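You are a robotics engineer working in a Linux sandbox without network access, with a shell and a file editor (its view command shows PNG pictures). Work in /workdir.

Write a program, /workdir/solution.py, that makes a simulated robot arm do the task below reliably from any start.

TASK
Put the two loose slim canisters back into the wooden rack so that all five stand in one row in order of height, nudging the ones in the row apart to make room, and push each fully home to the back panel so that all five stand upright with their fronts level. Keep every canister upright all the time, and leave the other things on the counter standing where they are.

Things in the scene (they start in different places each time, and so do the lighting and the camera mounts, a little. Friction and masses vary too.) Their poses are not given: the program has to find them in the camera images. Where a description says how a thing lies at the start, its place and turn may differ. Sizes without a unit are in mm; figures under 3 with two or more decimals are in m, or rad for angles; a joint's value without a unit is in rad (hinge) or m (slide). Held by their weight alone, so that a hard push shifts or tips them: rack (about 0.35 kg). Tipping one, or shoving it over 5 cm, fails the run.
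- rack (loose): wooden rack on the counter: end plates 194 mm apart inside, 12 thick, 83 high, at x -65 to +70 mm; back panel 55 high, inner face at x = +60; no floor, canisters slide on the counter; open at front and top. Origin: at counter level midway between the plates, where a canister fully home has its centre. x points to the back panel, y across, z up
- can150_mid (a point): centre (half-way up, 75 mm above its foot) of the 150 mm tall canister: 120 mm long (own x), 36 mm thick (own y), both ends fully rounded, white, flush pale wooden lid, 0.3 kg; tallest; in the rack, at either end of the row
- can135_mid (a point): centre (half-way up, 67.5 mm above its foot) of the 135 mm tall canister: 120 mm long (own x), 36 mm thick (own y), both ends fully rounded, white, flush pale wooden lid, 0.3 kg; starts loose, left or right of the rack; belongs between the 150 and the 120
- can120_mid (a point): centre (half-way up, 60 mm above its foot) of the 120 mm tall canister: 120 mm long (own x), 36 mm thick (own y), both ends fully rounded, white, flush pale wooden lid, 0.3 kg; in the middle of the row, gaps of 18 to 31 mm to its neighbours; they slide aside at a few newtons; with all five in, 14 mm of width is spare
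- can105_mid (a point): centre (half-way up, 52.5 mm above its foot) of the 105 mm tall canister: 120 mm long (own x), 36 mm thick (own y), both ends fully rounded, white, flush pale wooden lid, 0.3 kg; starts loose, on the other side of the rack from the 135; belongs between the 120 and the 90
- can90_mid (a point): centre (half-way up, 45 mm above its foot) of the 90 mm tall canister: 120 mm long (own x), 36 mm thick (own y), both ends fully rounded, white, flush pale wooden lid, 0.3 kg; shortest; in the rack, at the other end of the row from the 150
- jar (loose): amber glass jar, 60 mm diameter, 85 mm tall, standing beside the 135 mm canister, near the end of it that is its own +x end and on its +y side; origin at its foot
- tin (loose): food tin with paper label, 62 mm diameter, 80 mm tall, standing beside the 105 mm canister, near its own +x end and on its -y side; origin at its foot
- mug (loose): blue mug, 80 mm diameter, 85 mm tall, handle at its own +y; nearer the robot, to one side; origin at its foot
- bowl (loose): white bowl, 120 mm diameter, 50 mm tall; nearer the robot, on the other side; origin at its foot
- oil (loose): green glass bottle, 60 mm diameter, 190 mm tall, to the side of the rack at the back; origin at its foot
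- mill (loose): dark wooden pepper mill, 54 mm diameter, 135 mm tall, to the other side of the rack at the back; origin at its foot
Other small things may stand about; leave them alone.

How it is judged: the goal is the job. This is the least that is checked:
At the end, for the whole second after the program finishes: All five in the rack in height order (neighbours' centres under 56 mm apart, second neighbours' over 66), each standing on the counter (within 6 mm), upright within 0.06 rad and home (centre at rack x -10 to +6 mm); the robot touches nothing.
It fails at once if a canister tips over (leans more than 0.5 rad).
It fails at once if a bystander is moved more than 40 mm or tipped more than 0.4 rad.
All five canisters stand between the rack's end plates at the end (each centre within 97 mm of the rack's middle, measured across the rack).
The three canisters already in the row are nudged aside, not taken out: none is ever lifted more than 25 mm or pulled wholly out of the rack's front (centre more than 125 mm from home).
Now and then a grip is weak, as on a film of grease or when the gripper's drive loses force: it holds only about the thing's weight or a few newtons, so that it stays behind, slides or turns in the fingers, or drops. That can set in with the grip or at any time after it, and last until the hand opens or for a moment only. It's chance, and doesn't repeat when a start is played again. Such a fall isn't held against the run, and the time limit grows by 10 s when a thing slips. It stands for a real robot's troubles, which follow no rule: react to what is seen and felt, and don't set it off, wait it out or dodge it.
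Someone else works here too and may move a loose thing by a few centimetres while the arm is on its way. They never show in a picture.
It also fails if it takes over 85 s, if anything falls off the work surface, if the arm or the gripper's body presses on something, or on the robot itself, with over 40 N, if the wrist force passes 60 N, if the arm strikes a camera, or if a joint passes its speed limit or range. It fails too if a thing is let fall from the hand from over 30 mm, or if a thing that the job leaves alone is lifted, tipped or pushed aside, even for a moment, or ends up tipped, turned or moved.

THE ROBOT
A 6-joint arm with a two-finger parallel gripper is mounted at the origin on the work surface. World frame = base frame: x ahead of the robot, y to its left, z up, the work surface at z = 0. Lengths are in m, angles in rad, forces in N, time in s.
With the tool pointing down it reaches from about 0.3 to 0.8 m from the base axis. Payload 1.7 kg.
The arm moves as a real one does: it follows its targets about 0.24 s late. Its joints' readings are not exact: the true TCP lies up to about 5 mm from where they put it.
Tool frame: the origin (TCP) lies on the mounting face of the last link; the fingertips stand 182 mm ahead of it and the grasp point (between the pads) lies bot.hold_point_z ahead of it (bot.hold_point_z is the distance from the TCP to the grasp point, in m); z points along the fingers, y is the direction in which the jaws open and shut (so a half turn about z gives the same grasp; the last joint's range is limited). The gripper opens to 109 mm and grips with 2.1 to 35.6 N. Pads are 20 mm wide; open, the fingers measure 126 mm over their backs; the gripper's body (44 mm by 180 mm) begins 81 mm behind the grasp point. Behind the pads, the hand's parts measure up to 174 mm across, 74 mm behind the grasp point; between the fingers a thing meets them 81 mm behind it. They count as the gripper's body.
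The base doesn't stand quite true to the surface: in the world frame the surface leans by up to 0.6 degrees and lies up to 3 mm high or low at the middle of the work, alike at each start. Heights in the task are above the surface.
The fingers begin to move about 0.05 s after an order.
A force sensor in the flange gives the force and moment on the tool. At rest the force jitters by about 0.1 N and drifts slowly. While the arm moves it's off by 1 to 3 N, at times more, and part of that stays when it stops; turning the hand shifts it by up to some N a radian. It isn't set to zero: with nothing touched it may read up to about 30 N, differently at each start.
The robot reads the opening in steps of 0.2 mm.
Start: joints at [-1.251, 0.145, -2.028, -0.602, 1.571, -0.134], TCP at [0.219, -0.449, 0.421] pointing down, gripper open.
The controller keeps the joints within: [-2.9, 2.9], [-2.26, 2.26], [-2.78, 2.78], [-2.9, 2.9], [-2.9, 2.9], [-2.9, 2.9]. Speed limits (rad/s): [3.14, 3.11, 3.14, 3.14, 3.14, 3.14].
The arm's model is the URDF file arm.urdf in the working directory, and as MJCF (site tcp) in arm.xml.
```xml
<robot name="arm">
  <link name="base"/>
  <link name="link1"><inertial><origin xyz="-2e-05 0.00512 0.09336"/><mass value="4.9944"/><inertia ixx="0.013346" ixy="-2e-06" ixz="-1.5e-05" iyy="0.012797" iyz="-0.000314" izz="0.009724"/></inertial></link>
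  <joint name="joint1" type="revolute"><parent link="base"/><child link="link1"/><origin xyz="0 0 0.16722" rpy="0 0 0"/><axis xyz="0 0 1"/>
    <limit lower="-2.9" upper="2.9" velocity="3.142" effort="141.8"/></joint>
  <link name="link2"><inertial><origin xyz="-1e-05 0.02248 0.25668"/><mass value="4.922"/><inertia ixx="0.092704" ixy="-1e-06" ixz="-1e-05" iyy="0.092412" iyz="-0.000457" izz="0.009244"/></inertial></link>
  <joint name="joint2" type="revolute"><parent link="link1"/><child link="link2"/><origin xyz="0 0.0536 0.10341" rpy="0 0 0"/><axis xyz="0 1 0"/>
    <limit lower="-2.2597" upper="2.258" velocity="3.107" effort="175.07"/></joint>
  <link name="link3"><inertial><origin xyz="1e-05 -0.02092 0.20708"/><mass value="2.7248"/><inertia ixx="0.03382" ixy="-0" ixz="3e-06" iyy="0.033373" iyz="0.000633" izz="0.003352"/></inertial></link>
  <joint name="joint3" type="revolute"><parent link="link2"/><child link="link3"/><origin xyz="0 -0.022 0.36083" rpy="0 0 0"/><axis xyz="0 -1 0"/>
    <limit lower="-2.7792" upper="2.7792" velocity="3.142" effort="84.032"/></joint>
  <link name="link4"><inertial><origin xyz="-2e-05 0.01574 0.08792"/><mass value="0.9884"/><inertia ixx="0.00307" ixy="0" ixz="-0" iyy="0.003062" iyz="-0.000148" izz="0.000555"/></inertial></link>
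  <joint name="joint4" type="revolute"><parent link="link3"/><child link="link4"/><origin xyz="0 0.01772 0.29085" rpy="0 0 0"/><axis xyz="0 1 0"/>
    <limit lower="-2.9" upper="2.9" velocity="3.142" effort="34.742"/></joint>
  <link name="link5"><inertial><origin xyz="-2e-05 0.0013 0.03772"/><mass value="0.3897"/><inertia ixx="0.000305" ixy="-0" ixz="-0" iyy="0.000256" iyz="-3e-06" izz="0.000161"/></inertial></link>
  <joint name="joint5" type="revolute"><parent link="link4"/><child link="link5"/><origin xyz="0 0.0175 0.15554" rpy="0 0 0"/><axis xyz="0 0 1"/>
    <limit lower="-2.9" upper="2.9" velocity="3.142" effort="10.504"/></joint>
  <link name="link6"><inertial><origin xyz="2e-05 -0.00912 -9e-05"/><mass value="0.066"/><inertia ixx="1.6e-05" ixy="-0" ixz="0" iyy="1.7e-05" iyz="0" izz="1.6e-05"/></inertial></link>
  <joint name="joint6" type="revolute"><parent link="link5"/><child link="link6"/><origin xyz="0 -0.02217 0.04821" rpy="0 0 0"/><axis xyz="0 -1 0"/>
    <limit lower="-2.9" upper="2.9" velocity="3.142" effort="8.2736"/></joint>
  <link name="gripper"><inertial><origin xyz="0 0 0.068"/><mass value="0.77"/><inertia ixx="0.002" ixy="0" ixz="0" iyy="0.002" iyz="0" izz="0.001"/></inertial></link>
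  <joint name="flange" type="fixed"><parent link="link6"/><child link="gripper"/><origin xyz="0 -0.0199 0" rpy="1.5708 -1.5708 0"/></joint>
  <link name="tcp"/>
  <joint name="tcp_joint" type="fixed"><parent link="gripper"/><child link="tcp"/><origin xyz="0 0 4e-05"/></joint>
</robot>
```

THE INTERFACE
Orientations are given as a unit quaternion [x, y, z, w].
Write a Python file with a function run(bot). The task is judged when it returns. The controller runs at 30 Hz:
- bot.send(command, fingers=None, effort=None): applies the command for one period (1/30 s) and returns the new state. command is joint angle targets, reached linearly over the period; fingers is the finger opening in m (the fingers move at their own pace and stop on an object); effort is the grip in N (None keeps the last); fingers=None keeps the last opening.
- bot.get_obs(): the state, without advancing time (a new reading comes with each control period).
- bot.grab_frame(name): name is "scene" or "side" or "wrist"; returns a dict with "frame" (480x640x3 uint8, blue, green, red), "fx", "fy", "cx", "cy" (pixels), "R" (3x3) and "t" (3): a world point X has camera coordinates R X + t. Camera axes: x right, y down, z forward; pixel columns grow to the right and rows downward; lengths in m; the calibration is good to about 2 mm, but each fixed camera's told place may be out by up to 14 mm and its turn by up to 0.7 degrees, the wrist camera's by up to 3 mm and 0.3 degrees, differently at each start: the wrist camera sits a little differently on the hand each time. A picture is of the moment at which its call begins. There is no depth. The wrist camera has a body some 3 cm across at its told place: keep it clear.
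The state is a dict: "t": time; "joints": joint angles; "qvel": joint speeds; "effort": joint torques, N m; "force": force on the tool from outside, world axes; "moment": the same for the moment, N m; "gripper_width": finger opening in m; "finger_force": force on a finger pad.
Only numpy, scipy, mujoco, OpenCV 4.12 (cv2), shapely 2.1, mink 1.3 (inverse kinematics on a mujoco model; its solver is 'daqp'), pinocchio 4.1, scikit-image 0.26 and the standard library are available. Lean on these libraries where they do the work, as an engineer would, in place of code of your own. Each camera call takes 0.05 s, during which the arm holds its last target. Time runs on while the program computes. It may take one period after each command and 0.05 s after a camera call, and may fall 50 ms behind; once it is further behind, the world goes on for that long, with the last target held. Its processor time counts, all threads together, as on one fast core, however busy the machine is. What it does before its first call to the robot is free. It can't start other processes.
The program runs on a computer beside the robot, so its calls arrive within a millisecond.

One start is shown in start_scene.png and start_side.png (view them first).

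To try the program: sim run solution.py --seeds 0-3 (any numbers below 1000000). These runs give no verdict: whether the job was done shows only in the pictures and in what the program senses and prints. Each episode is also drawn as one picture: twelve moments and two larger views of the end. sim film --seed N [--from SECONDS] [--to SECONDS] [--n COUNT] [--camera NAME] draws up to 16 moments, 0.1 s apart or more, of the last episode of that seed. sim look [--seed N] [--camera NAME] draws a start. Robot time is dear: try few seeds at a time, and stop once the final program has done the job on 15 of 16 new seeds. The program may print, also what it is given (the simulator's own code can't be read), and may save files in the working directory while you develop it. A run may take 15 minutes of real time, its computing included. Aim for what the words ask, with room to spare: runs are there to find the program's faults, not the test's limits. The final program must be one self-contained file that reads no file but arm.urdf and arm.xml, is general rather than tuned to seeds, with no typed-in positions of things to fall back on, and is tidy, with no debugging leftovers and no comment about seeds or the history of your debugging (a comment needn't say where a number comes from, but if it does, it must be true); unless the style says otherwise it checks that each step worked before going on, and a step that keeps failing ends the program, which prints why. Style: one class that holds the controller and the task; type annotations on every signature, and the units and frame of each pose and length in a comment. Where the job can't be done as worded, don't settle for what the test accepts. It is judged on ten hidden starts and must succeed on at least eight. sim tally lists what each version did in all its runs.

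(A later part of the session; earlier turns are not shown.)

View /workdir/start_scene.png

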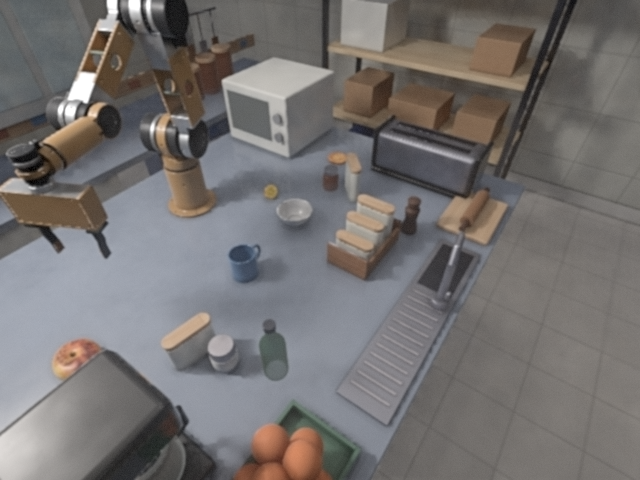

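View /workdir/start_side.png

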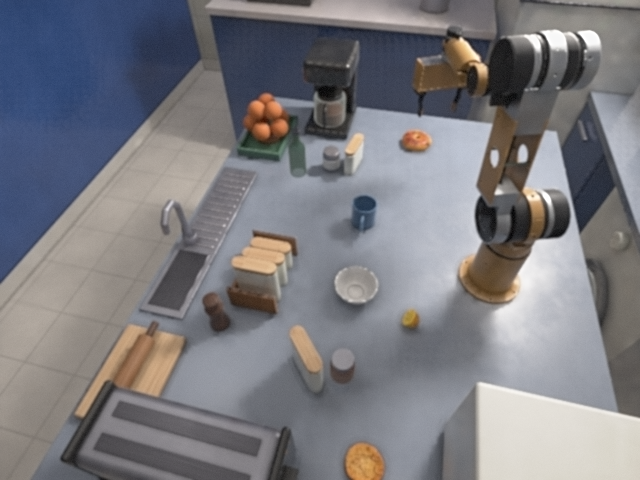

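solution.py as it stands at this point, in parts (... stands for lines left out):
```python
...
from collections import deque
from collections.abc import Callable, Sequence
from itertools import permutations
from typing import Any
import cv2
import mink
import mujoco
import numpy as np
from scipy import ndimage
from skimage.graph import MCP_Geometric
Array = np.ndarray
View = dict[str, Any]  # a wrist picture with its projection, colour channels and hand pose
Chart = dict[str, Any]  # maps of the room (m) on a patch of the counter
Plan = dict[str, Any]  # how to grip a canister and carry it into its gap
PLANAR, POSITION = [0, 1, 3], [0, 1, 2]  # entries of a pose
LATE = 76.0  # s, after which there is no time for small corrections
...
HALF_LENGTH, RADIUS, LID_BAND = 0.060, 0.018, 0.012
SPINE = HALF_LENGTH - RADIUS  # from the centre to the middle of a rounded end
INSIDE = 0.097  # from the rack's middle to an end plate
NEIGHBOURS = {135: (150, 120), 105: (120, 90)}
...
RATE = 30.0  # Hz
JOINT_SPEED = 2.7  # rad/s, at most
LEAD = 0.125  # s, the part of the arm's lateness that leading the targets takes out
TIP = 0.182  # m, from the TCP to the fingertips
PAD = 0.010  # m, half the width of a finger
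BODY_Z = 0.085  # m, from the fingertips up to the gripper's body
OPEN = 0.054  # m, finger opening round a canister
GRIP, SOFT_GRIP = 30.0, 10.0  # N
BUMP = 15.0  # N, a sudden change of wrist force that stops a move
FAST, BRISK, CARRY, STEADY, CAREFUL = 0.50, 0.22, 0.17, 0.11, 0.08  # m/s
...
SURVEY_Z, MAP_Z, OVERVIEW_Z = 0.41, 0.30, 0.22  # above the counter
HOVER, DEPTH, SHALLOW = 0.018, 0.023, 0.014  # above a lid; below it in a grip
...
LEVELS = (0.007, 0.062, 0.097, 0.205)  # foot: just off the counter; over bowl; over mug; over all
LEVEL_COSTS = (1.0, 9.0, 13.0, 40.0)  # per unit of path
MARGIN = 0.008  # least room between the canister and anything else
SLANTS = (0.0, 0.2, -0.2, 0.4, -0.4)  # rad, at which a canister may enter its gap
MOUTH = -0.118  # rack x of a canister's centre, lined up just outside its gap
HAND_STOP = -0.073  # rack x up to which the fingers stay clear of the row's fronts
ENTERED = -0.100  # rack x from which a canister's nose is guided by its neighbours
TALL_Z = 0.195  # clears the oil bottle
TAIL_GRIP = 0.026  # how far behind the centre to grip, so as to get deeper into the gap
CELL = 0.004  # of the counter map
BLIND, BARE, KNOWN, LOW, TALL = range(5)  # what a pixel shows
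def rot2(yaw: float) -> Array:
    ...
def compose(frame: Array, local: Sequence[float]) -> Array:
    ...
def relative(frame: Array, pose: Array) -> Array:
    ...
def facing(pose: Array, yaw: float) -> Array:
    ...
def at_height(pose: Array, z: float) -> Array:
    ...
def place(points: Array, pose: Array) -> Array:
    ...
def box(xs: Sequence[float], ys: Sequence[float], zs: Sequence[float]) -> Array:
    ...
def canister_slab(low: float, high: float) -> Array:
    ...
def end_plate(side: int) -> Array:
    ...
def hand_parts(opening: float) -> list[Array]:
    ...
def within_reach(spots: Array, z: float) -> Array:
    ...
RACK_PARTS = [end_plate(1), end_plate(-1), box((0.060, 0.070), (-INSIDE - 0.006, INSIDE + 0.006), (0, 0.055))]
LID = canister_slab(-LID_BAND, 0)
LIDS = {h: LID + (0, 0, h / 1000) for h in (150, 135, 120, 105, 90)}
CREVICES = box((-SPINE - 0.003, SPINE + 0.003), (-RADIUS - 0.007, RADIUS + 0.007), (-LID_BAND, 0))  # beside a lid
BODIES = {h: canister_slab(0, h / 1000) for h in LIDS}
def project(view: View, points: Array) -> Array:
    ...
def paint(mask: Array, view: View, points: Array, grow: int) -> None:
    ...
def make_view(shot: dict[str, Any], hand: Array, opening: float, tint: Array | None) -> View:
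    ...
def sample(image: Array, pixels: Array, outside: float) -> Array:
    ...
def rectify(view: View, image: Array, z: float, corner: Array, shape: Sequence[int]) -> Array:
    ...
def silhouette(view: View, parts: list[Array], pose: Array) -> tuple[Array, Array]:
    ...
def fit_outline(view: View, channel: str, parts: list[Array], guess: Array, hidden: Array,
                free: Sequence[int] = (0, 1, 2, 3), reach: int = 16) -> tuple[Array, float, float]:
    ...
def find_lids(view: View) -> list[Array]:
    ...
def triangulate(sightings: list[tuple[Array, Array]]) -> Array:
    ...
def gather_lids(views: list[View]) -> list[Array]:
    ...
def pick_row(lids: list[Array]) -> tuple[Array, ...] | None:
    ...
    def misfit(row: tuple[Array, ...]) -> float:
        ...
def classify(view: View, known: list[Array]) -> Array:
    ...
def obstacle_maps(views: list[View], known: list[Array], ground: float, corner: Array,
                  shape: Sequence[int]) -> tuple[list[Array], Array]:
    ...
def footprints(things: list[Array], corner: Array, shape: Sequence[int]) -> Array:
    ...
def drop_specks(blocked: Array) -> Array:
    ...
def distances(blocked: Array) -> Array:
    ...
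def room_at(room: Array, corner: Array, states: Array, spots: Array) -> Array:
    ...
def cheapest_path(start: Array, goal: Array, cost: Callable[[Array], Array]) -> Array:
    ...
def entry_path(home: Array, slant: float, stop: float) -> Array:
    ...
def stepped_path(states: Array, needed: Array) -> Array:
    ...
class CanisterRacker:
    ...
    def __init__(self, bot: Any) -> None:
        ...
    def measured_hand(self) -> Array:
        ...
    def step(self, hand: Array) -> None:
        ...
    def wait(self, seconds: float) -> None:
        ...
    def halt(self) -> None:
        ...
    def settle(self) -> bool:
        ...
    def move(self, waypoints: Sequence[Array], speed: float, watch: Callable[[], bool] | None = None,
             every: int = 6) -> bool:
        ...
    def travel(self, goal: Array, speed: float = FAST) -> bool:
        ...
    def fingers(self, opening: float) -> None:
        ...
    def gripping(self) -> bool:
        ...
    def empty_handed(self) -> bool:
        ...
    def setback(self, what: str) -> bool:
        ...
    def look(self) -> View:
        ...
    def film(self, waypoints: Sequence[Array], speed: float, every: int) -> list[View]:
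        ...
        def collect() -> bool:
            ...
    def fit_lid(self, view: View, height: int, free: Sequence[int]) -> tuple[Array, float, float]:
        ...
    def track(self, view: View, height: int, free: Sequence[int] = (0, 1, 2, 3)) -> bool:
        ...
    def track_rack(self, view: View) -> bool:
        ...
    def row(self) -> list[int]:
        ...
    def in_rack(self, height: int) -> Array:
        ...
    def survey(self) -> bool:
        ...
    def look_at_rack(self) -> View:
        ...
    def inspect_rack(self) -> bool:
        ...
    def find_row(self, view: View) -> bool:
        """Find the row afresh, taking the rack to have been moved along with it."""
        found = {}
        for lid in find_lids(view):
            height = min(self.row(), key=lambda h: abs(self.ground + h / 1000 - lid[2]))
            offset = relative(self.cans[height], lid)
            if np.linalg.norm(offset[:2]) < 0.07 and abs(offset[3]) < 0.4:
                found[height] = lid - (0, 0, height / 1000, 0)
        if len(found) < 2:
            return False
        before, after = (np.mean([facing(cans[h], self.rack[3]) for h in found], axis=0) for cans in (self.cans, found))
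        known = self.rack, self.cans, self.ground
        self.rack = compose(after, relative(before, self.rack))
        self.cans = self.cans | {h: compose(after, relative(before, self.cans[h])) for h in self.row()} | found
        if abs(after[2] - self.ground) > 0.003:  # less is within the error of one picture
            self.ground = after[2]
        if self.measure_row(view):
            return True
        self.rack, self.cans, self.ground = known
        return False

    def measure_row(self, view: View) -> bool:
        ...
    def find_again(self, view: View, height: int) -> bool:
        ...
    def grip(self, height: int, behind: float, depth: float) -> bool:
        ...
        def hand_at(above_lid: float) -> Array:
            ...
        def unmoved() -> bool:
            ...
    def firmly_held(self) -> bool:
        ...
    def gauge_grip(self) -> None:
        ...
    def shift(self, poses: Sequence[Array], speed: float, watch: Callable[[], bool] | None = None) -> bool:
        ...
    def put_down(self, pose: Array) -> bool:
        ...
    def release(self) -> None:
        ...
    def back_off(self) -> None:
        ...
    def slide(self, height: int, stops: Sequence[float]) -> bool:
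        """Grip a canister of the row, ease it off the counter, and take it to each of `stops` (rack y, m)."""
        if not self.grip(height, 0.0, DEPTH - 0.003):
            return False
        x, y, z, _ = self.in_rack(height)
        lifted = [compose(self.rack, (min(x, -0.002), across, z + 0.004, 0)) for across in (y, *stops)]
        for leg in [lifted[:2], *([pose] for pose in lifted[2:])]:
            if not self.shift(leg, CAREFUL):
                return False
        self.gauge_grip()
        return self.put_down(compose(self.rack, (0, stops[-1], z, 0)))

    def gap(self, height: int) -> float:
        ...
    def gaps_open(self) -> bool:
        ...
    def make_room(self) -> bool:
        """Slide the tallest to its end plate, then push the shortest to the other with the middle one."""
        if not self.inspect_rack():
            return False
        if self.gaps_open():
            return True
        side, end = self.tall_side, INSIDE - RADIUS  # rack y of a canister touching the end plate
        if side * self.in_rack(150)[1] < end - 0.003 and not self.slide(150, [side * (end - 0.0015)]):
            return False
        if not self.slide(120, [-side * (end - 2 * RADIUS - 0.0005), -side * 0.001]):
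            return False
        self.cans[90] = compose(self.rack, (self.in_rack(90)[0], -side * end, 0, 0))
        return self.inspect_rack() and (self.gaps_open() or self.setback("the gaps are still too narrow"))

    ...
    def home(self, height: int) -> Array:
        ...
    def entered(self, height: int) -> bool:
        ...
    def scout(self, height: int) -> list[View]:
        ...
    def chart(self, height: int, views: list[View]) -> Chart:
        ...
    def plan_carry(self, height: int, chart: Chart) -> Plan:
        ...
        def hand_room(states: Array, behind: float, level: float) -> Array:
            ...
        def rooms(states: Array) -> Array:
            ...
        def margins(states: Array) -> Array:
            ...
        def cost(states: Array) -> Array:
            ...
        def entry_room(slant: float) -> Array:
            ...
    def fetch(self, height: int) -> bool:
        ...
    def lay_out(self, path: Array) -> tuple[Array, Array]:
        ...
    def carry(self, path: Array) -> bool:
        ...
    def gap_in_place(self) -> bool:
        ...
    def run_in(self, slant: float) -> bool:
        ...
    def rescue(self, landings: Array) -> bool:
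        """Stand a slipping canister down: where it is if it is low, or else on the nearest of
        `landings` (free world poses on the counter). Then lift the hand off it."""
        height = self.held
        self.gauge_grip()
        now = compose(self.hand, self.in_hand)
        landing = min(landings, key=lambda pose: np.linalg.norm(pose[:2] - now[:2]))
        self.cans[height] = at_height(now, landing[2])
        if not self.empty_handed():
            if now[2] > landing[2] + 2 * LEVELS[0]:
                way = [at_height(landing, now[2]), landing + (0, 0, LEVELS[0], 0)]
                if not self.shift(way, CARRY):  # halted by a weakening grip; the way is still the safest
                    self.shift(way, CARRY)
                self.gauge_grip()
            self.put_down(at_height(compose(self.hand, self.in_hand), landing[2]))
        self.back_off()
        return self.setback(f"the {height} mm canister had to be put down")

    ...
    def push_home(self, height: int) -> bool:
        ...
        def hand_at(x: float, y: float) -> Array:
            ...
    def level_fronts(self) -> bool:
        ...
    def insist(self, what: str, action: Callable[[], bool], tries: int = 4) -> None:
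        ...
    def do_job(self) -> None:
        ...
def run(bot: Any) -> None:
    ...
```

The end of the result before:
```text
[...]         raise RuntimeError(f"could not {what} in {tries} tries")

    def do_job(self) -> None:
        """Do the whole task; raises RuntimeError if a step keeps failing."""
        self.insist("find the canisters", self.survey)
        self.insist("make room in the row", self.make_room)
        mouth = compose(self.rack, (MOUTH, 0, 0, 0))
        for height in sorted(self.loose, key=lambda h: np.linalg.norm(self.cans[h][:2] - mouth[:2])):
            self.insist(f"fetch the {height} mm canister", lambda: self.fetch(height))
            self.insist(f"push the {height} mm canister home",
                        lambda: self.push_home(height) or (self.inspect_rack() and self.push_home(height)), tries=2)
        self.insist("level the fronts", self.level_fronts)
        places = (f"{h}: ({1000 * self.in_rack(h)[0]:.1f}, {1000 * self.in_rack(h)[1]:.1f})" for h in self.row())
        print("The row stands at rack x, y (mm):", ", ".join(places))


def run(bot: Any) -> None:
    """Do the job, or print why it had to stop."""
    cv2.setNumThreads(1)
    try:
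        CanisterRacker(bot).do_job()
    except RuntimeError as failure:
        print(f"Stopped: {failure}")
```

```bash
cd /workdir && cat > /tmp/e14.py <<'EOF'
exec(open('dev/ed.py').read())
rep("""        x, y, z, _ = self.in_rack(height)
        lifted =""","""        standing, (x, y, z, _) = self.cans[height], self.in_rack(height)
        lifted =""")
rep("""            if not self.shift(leg, CAREFUL):
                return False
        self.gauge_grip()
        return self.put_down(compose(self.rack, (0, stops[-1], z, 0)))
""","""            arrived = self.shift(leg, CAREFUL)
            self.note_nudges()
            if not arrived:
                return self.rescue(standing[None])
        self.gauge_grip()
        return self.put_down(compose(self.rack, (0, stops[-1], z, 0)))

    def note_nudges(self) -> None:
        \"\"\"Update the poses of the canisters that the held one has pushed along the row.\"\"\"
        held_y = relative(self.rack, compose(self.hand, self.in_hand))[1]
        for height in set(self.row()) - {self.held}:
            pose = self.in_rack(height)
            pose[1] = held_y + np.copysign(max(abs(pose[1] - held_y), 2 * RADIUS), pose[1] - held_y)
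            self.cans[height] = compose(self.rack, pose)
""")
rep("""        self.cans[90] = compose(self.rack, (self.in_rack(90)[0], -side * end, 0, 0))
""","")
between("        before, after = (np.mean(","        if self.measure_row(view):\n            return True\n        self.rack,",'''        anchor = min(found, key=lambda h: np.linalg.norm(found[h][:2] - self.cans[h][:2]))  # others may have slid
        before, after = (facing(cans[anchor], self.rack[3]) for cans in (self.cans, found))
        known = self.rack, self.cans, self.ground
        self.rack = compose(after, relative(before, self.rack))
        self.cans = self.cans | {h: compose(after, relative(before, self.cans[h])) for h in self.row()} | found
        ground = float(np.mean([pose[2] for pose in found.values()]))
        if abs(ground - self.ground) > 0.003:  # less is within the error of one picture
            self.ground = ground
''')
rep("""                if not self.shift(way, CARRY):  # halted by a weakening grip; the way is still the safest
""","""                if not self.shift(way, CARRY):  # go on: there may be nowhere to stand it on the way
""")
save()
EOF
python /tmp/e14.py; cat > dev/pert_d.py <<'EOF'

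_done=set()
_gr=CanisterRacker.gripping
def _gripping(s):
    if s.held==120 and 'd' not in _done and -s.tall_side*relative(s.rack,s.hand)[1]>0.036:
        _done.add('d'); print('  FAKE weak grip'); return False
    return _gr(s)
CanisterRacker.gripping=_gripping
EOF
cat solution.py dev/patch.py dev/pert_d.py > dev/p1.py; sim run dev/p1.py --seeds 17,34; rm -f data/r_*.pkl
```

```text
seed 17: ran (78.43 s, 2.12 s of it while the program computed)
  peaks (forces smoothed over 0.04 s; joint_speed as a share of its limit): {'wrist_N': 6.9, 'joint_speed': 0.4}
  printed:
    tag 80741
    6.3 s: done: find the canisters
      6.3 rack [ 606.1 -156.1    3.2  -67.4] 150:(-2.5 61.6 -3) 120:(-1.7 -0.8 -3) 90:(-4.1 -55.9 -2) skew 0.0 reach 70.0
      FAKE weak grip
    14.6 s: the grip has weakened
    16.8 s: the 120 mm canister had to be put down
      18.4 rack [ 605.9 -155.8    5.2  -68. ] 150:(1.2 76.0 -4) 120:(-2.7 -27.9 -3) 90:(-3.2 -73.1 5) skew 0.9 reach 70.0
      30.4 rack [ 606.9 -159.6    3.7  -70.5] 150:(-0.8 80.2 -3) 120:(0.4 2.1 -1) 90:(-4.2 -77.7 5) skew 1.1 reach 70.0
    30.4 s: done: make room in the row
      30.5 rack [ 606.7 -159.6    3.7  -70.5] 150:(-0.7 80.3 -3) 120:(0.5 2.2 -0) 90:(-4.1 -77.7 5) skew 1.1 reach 70.0
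      33.1 plan 0.19s 135 n 43 levels [0.007] raised 0 0.0 0.026 0.023
    44.4 s: done: fetch the 135 mm canister
    49.7 s: done: push the 135 mm canister home
      54.3 plan 0.22s 105 n 62 levels [0.007] raised 0 -0.4 0.026 0.023
    65.8 s: done: fetch the 105 mm canister
    70.7 s: done: push the 105 mm canister home
      75.4 rack [ 607.4 -159.7    3.7  -69.6] 150:(-1.2 80.4 -4) 135:(0.2 39.6 -40) 120:(-0.3 2.6 9) 105:(-0.1 -39.7 -37) 90:(-0.4 -77.9 2) skew 0.8 reach 69.8
    75.4 s: done: level the fronts
    The row stands at rack x, y (mm): 150: (-1.2, 80.4), 135: (0.2, 39.6), 120: (-0.3, 2.6), 105: (-0.1, -39.7), 90: (-0.4, -77.9)
    end 75.4
seed 34: ran (65.48 s, 1.82 s of it while the program computed)
  peaks (forces smoothed over 0.04 s; joint_speed as a share of its limit): {'wrist_N': 4.51, 'joint_speed': 0.61}
  printed:
    tag 95346
    5.7 s: done: find the canisters
      5.7 rack [611.1   2.7   5.5  58.1] 150:(-0.9 -61.2 1) 120:(-1.2 2.5 -2) 90:(-1.5 61.5 -1) skew 0.0 reach 70.0
      FAKE weak grip
    14.2 s: the grip has weakened
    16.4 s: the 120 mm canister had to be put down
      18.1 rack [611.5   1.6   4.6  57.6] 150:(-0.2 -76.5 3) 120:(-1.7 31.3 4) 90:(-1.6 74.4 -4) skew 1.2 reach 70.0
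      25.3 rack [611.1   1.1   7.4  57.9] 150:(0.2 -74.4 2) 120:(1.5 1.2 -2) 90:(-0.8 78.4 -1) skew 1.4 reach 70.0
    25.3 s: done: make room in the row
      25.4 rack [611.1   1.1   7.4  57.9] 150:(-0.2 -74.4 1) 120:(1.4 1.2 -2) 90:(-0.8 78.4 -1) skew 1.4 reach 70.0
      27.7 plan 0.14s 105 n 26 levels [0.007] raised 0 0.0 0.026 0.023
    37.4 s: done: fetch the 105 mm canister
    42.4 s: done: push the 105 mm canister home
      46.0 plan 0.16s 135 n 33 levels [0.007] raised 0 0.0 0.026 0.023
    56.0 s: done: fetch the 135 mm canister
    61.4 s: done: push the 135 mm canister home
      62.8 rack [611.    1.1   7.4  57.8] 150:(0.4 -74.5 3) 135:(-0.2 -37.1 -36) 120:(1.7 1.0 -18) 105:(-0.2 39.6 -28) 90:(-0.7 78.7 -5) skew 1.6 reach 68.4
    62.8 s: done: level the fronts
    The row stands at rack x, y (mm): 150: (0.4, -74.5), 135: (-0.2, -37.1), 120: (1.7, 1.0), 105: (-0.2, 39.6), 90: (-0.7, 78.7)
    end 62.8
seed 17 drawn, picture: /workdir/pics/film_70_17.png
seed 34 drawn, picture: /workdir/pics/film_70_34.png
2 run
```

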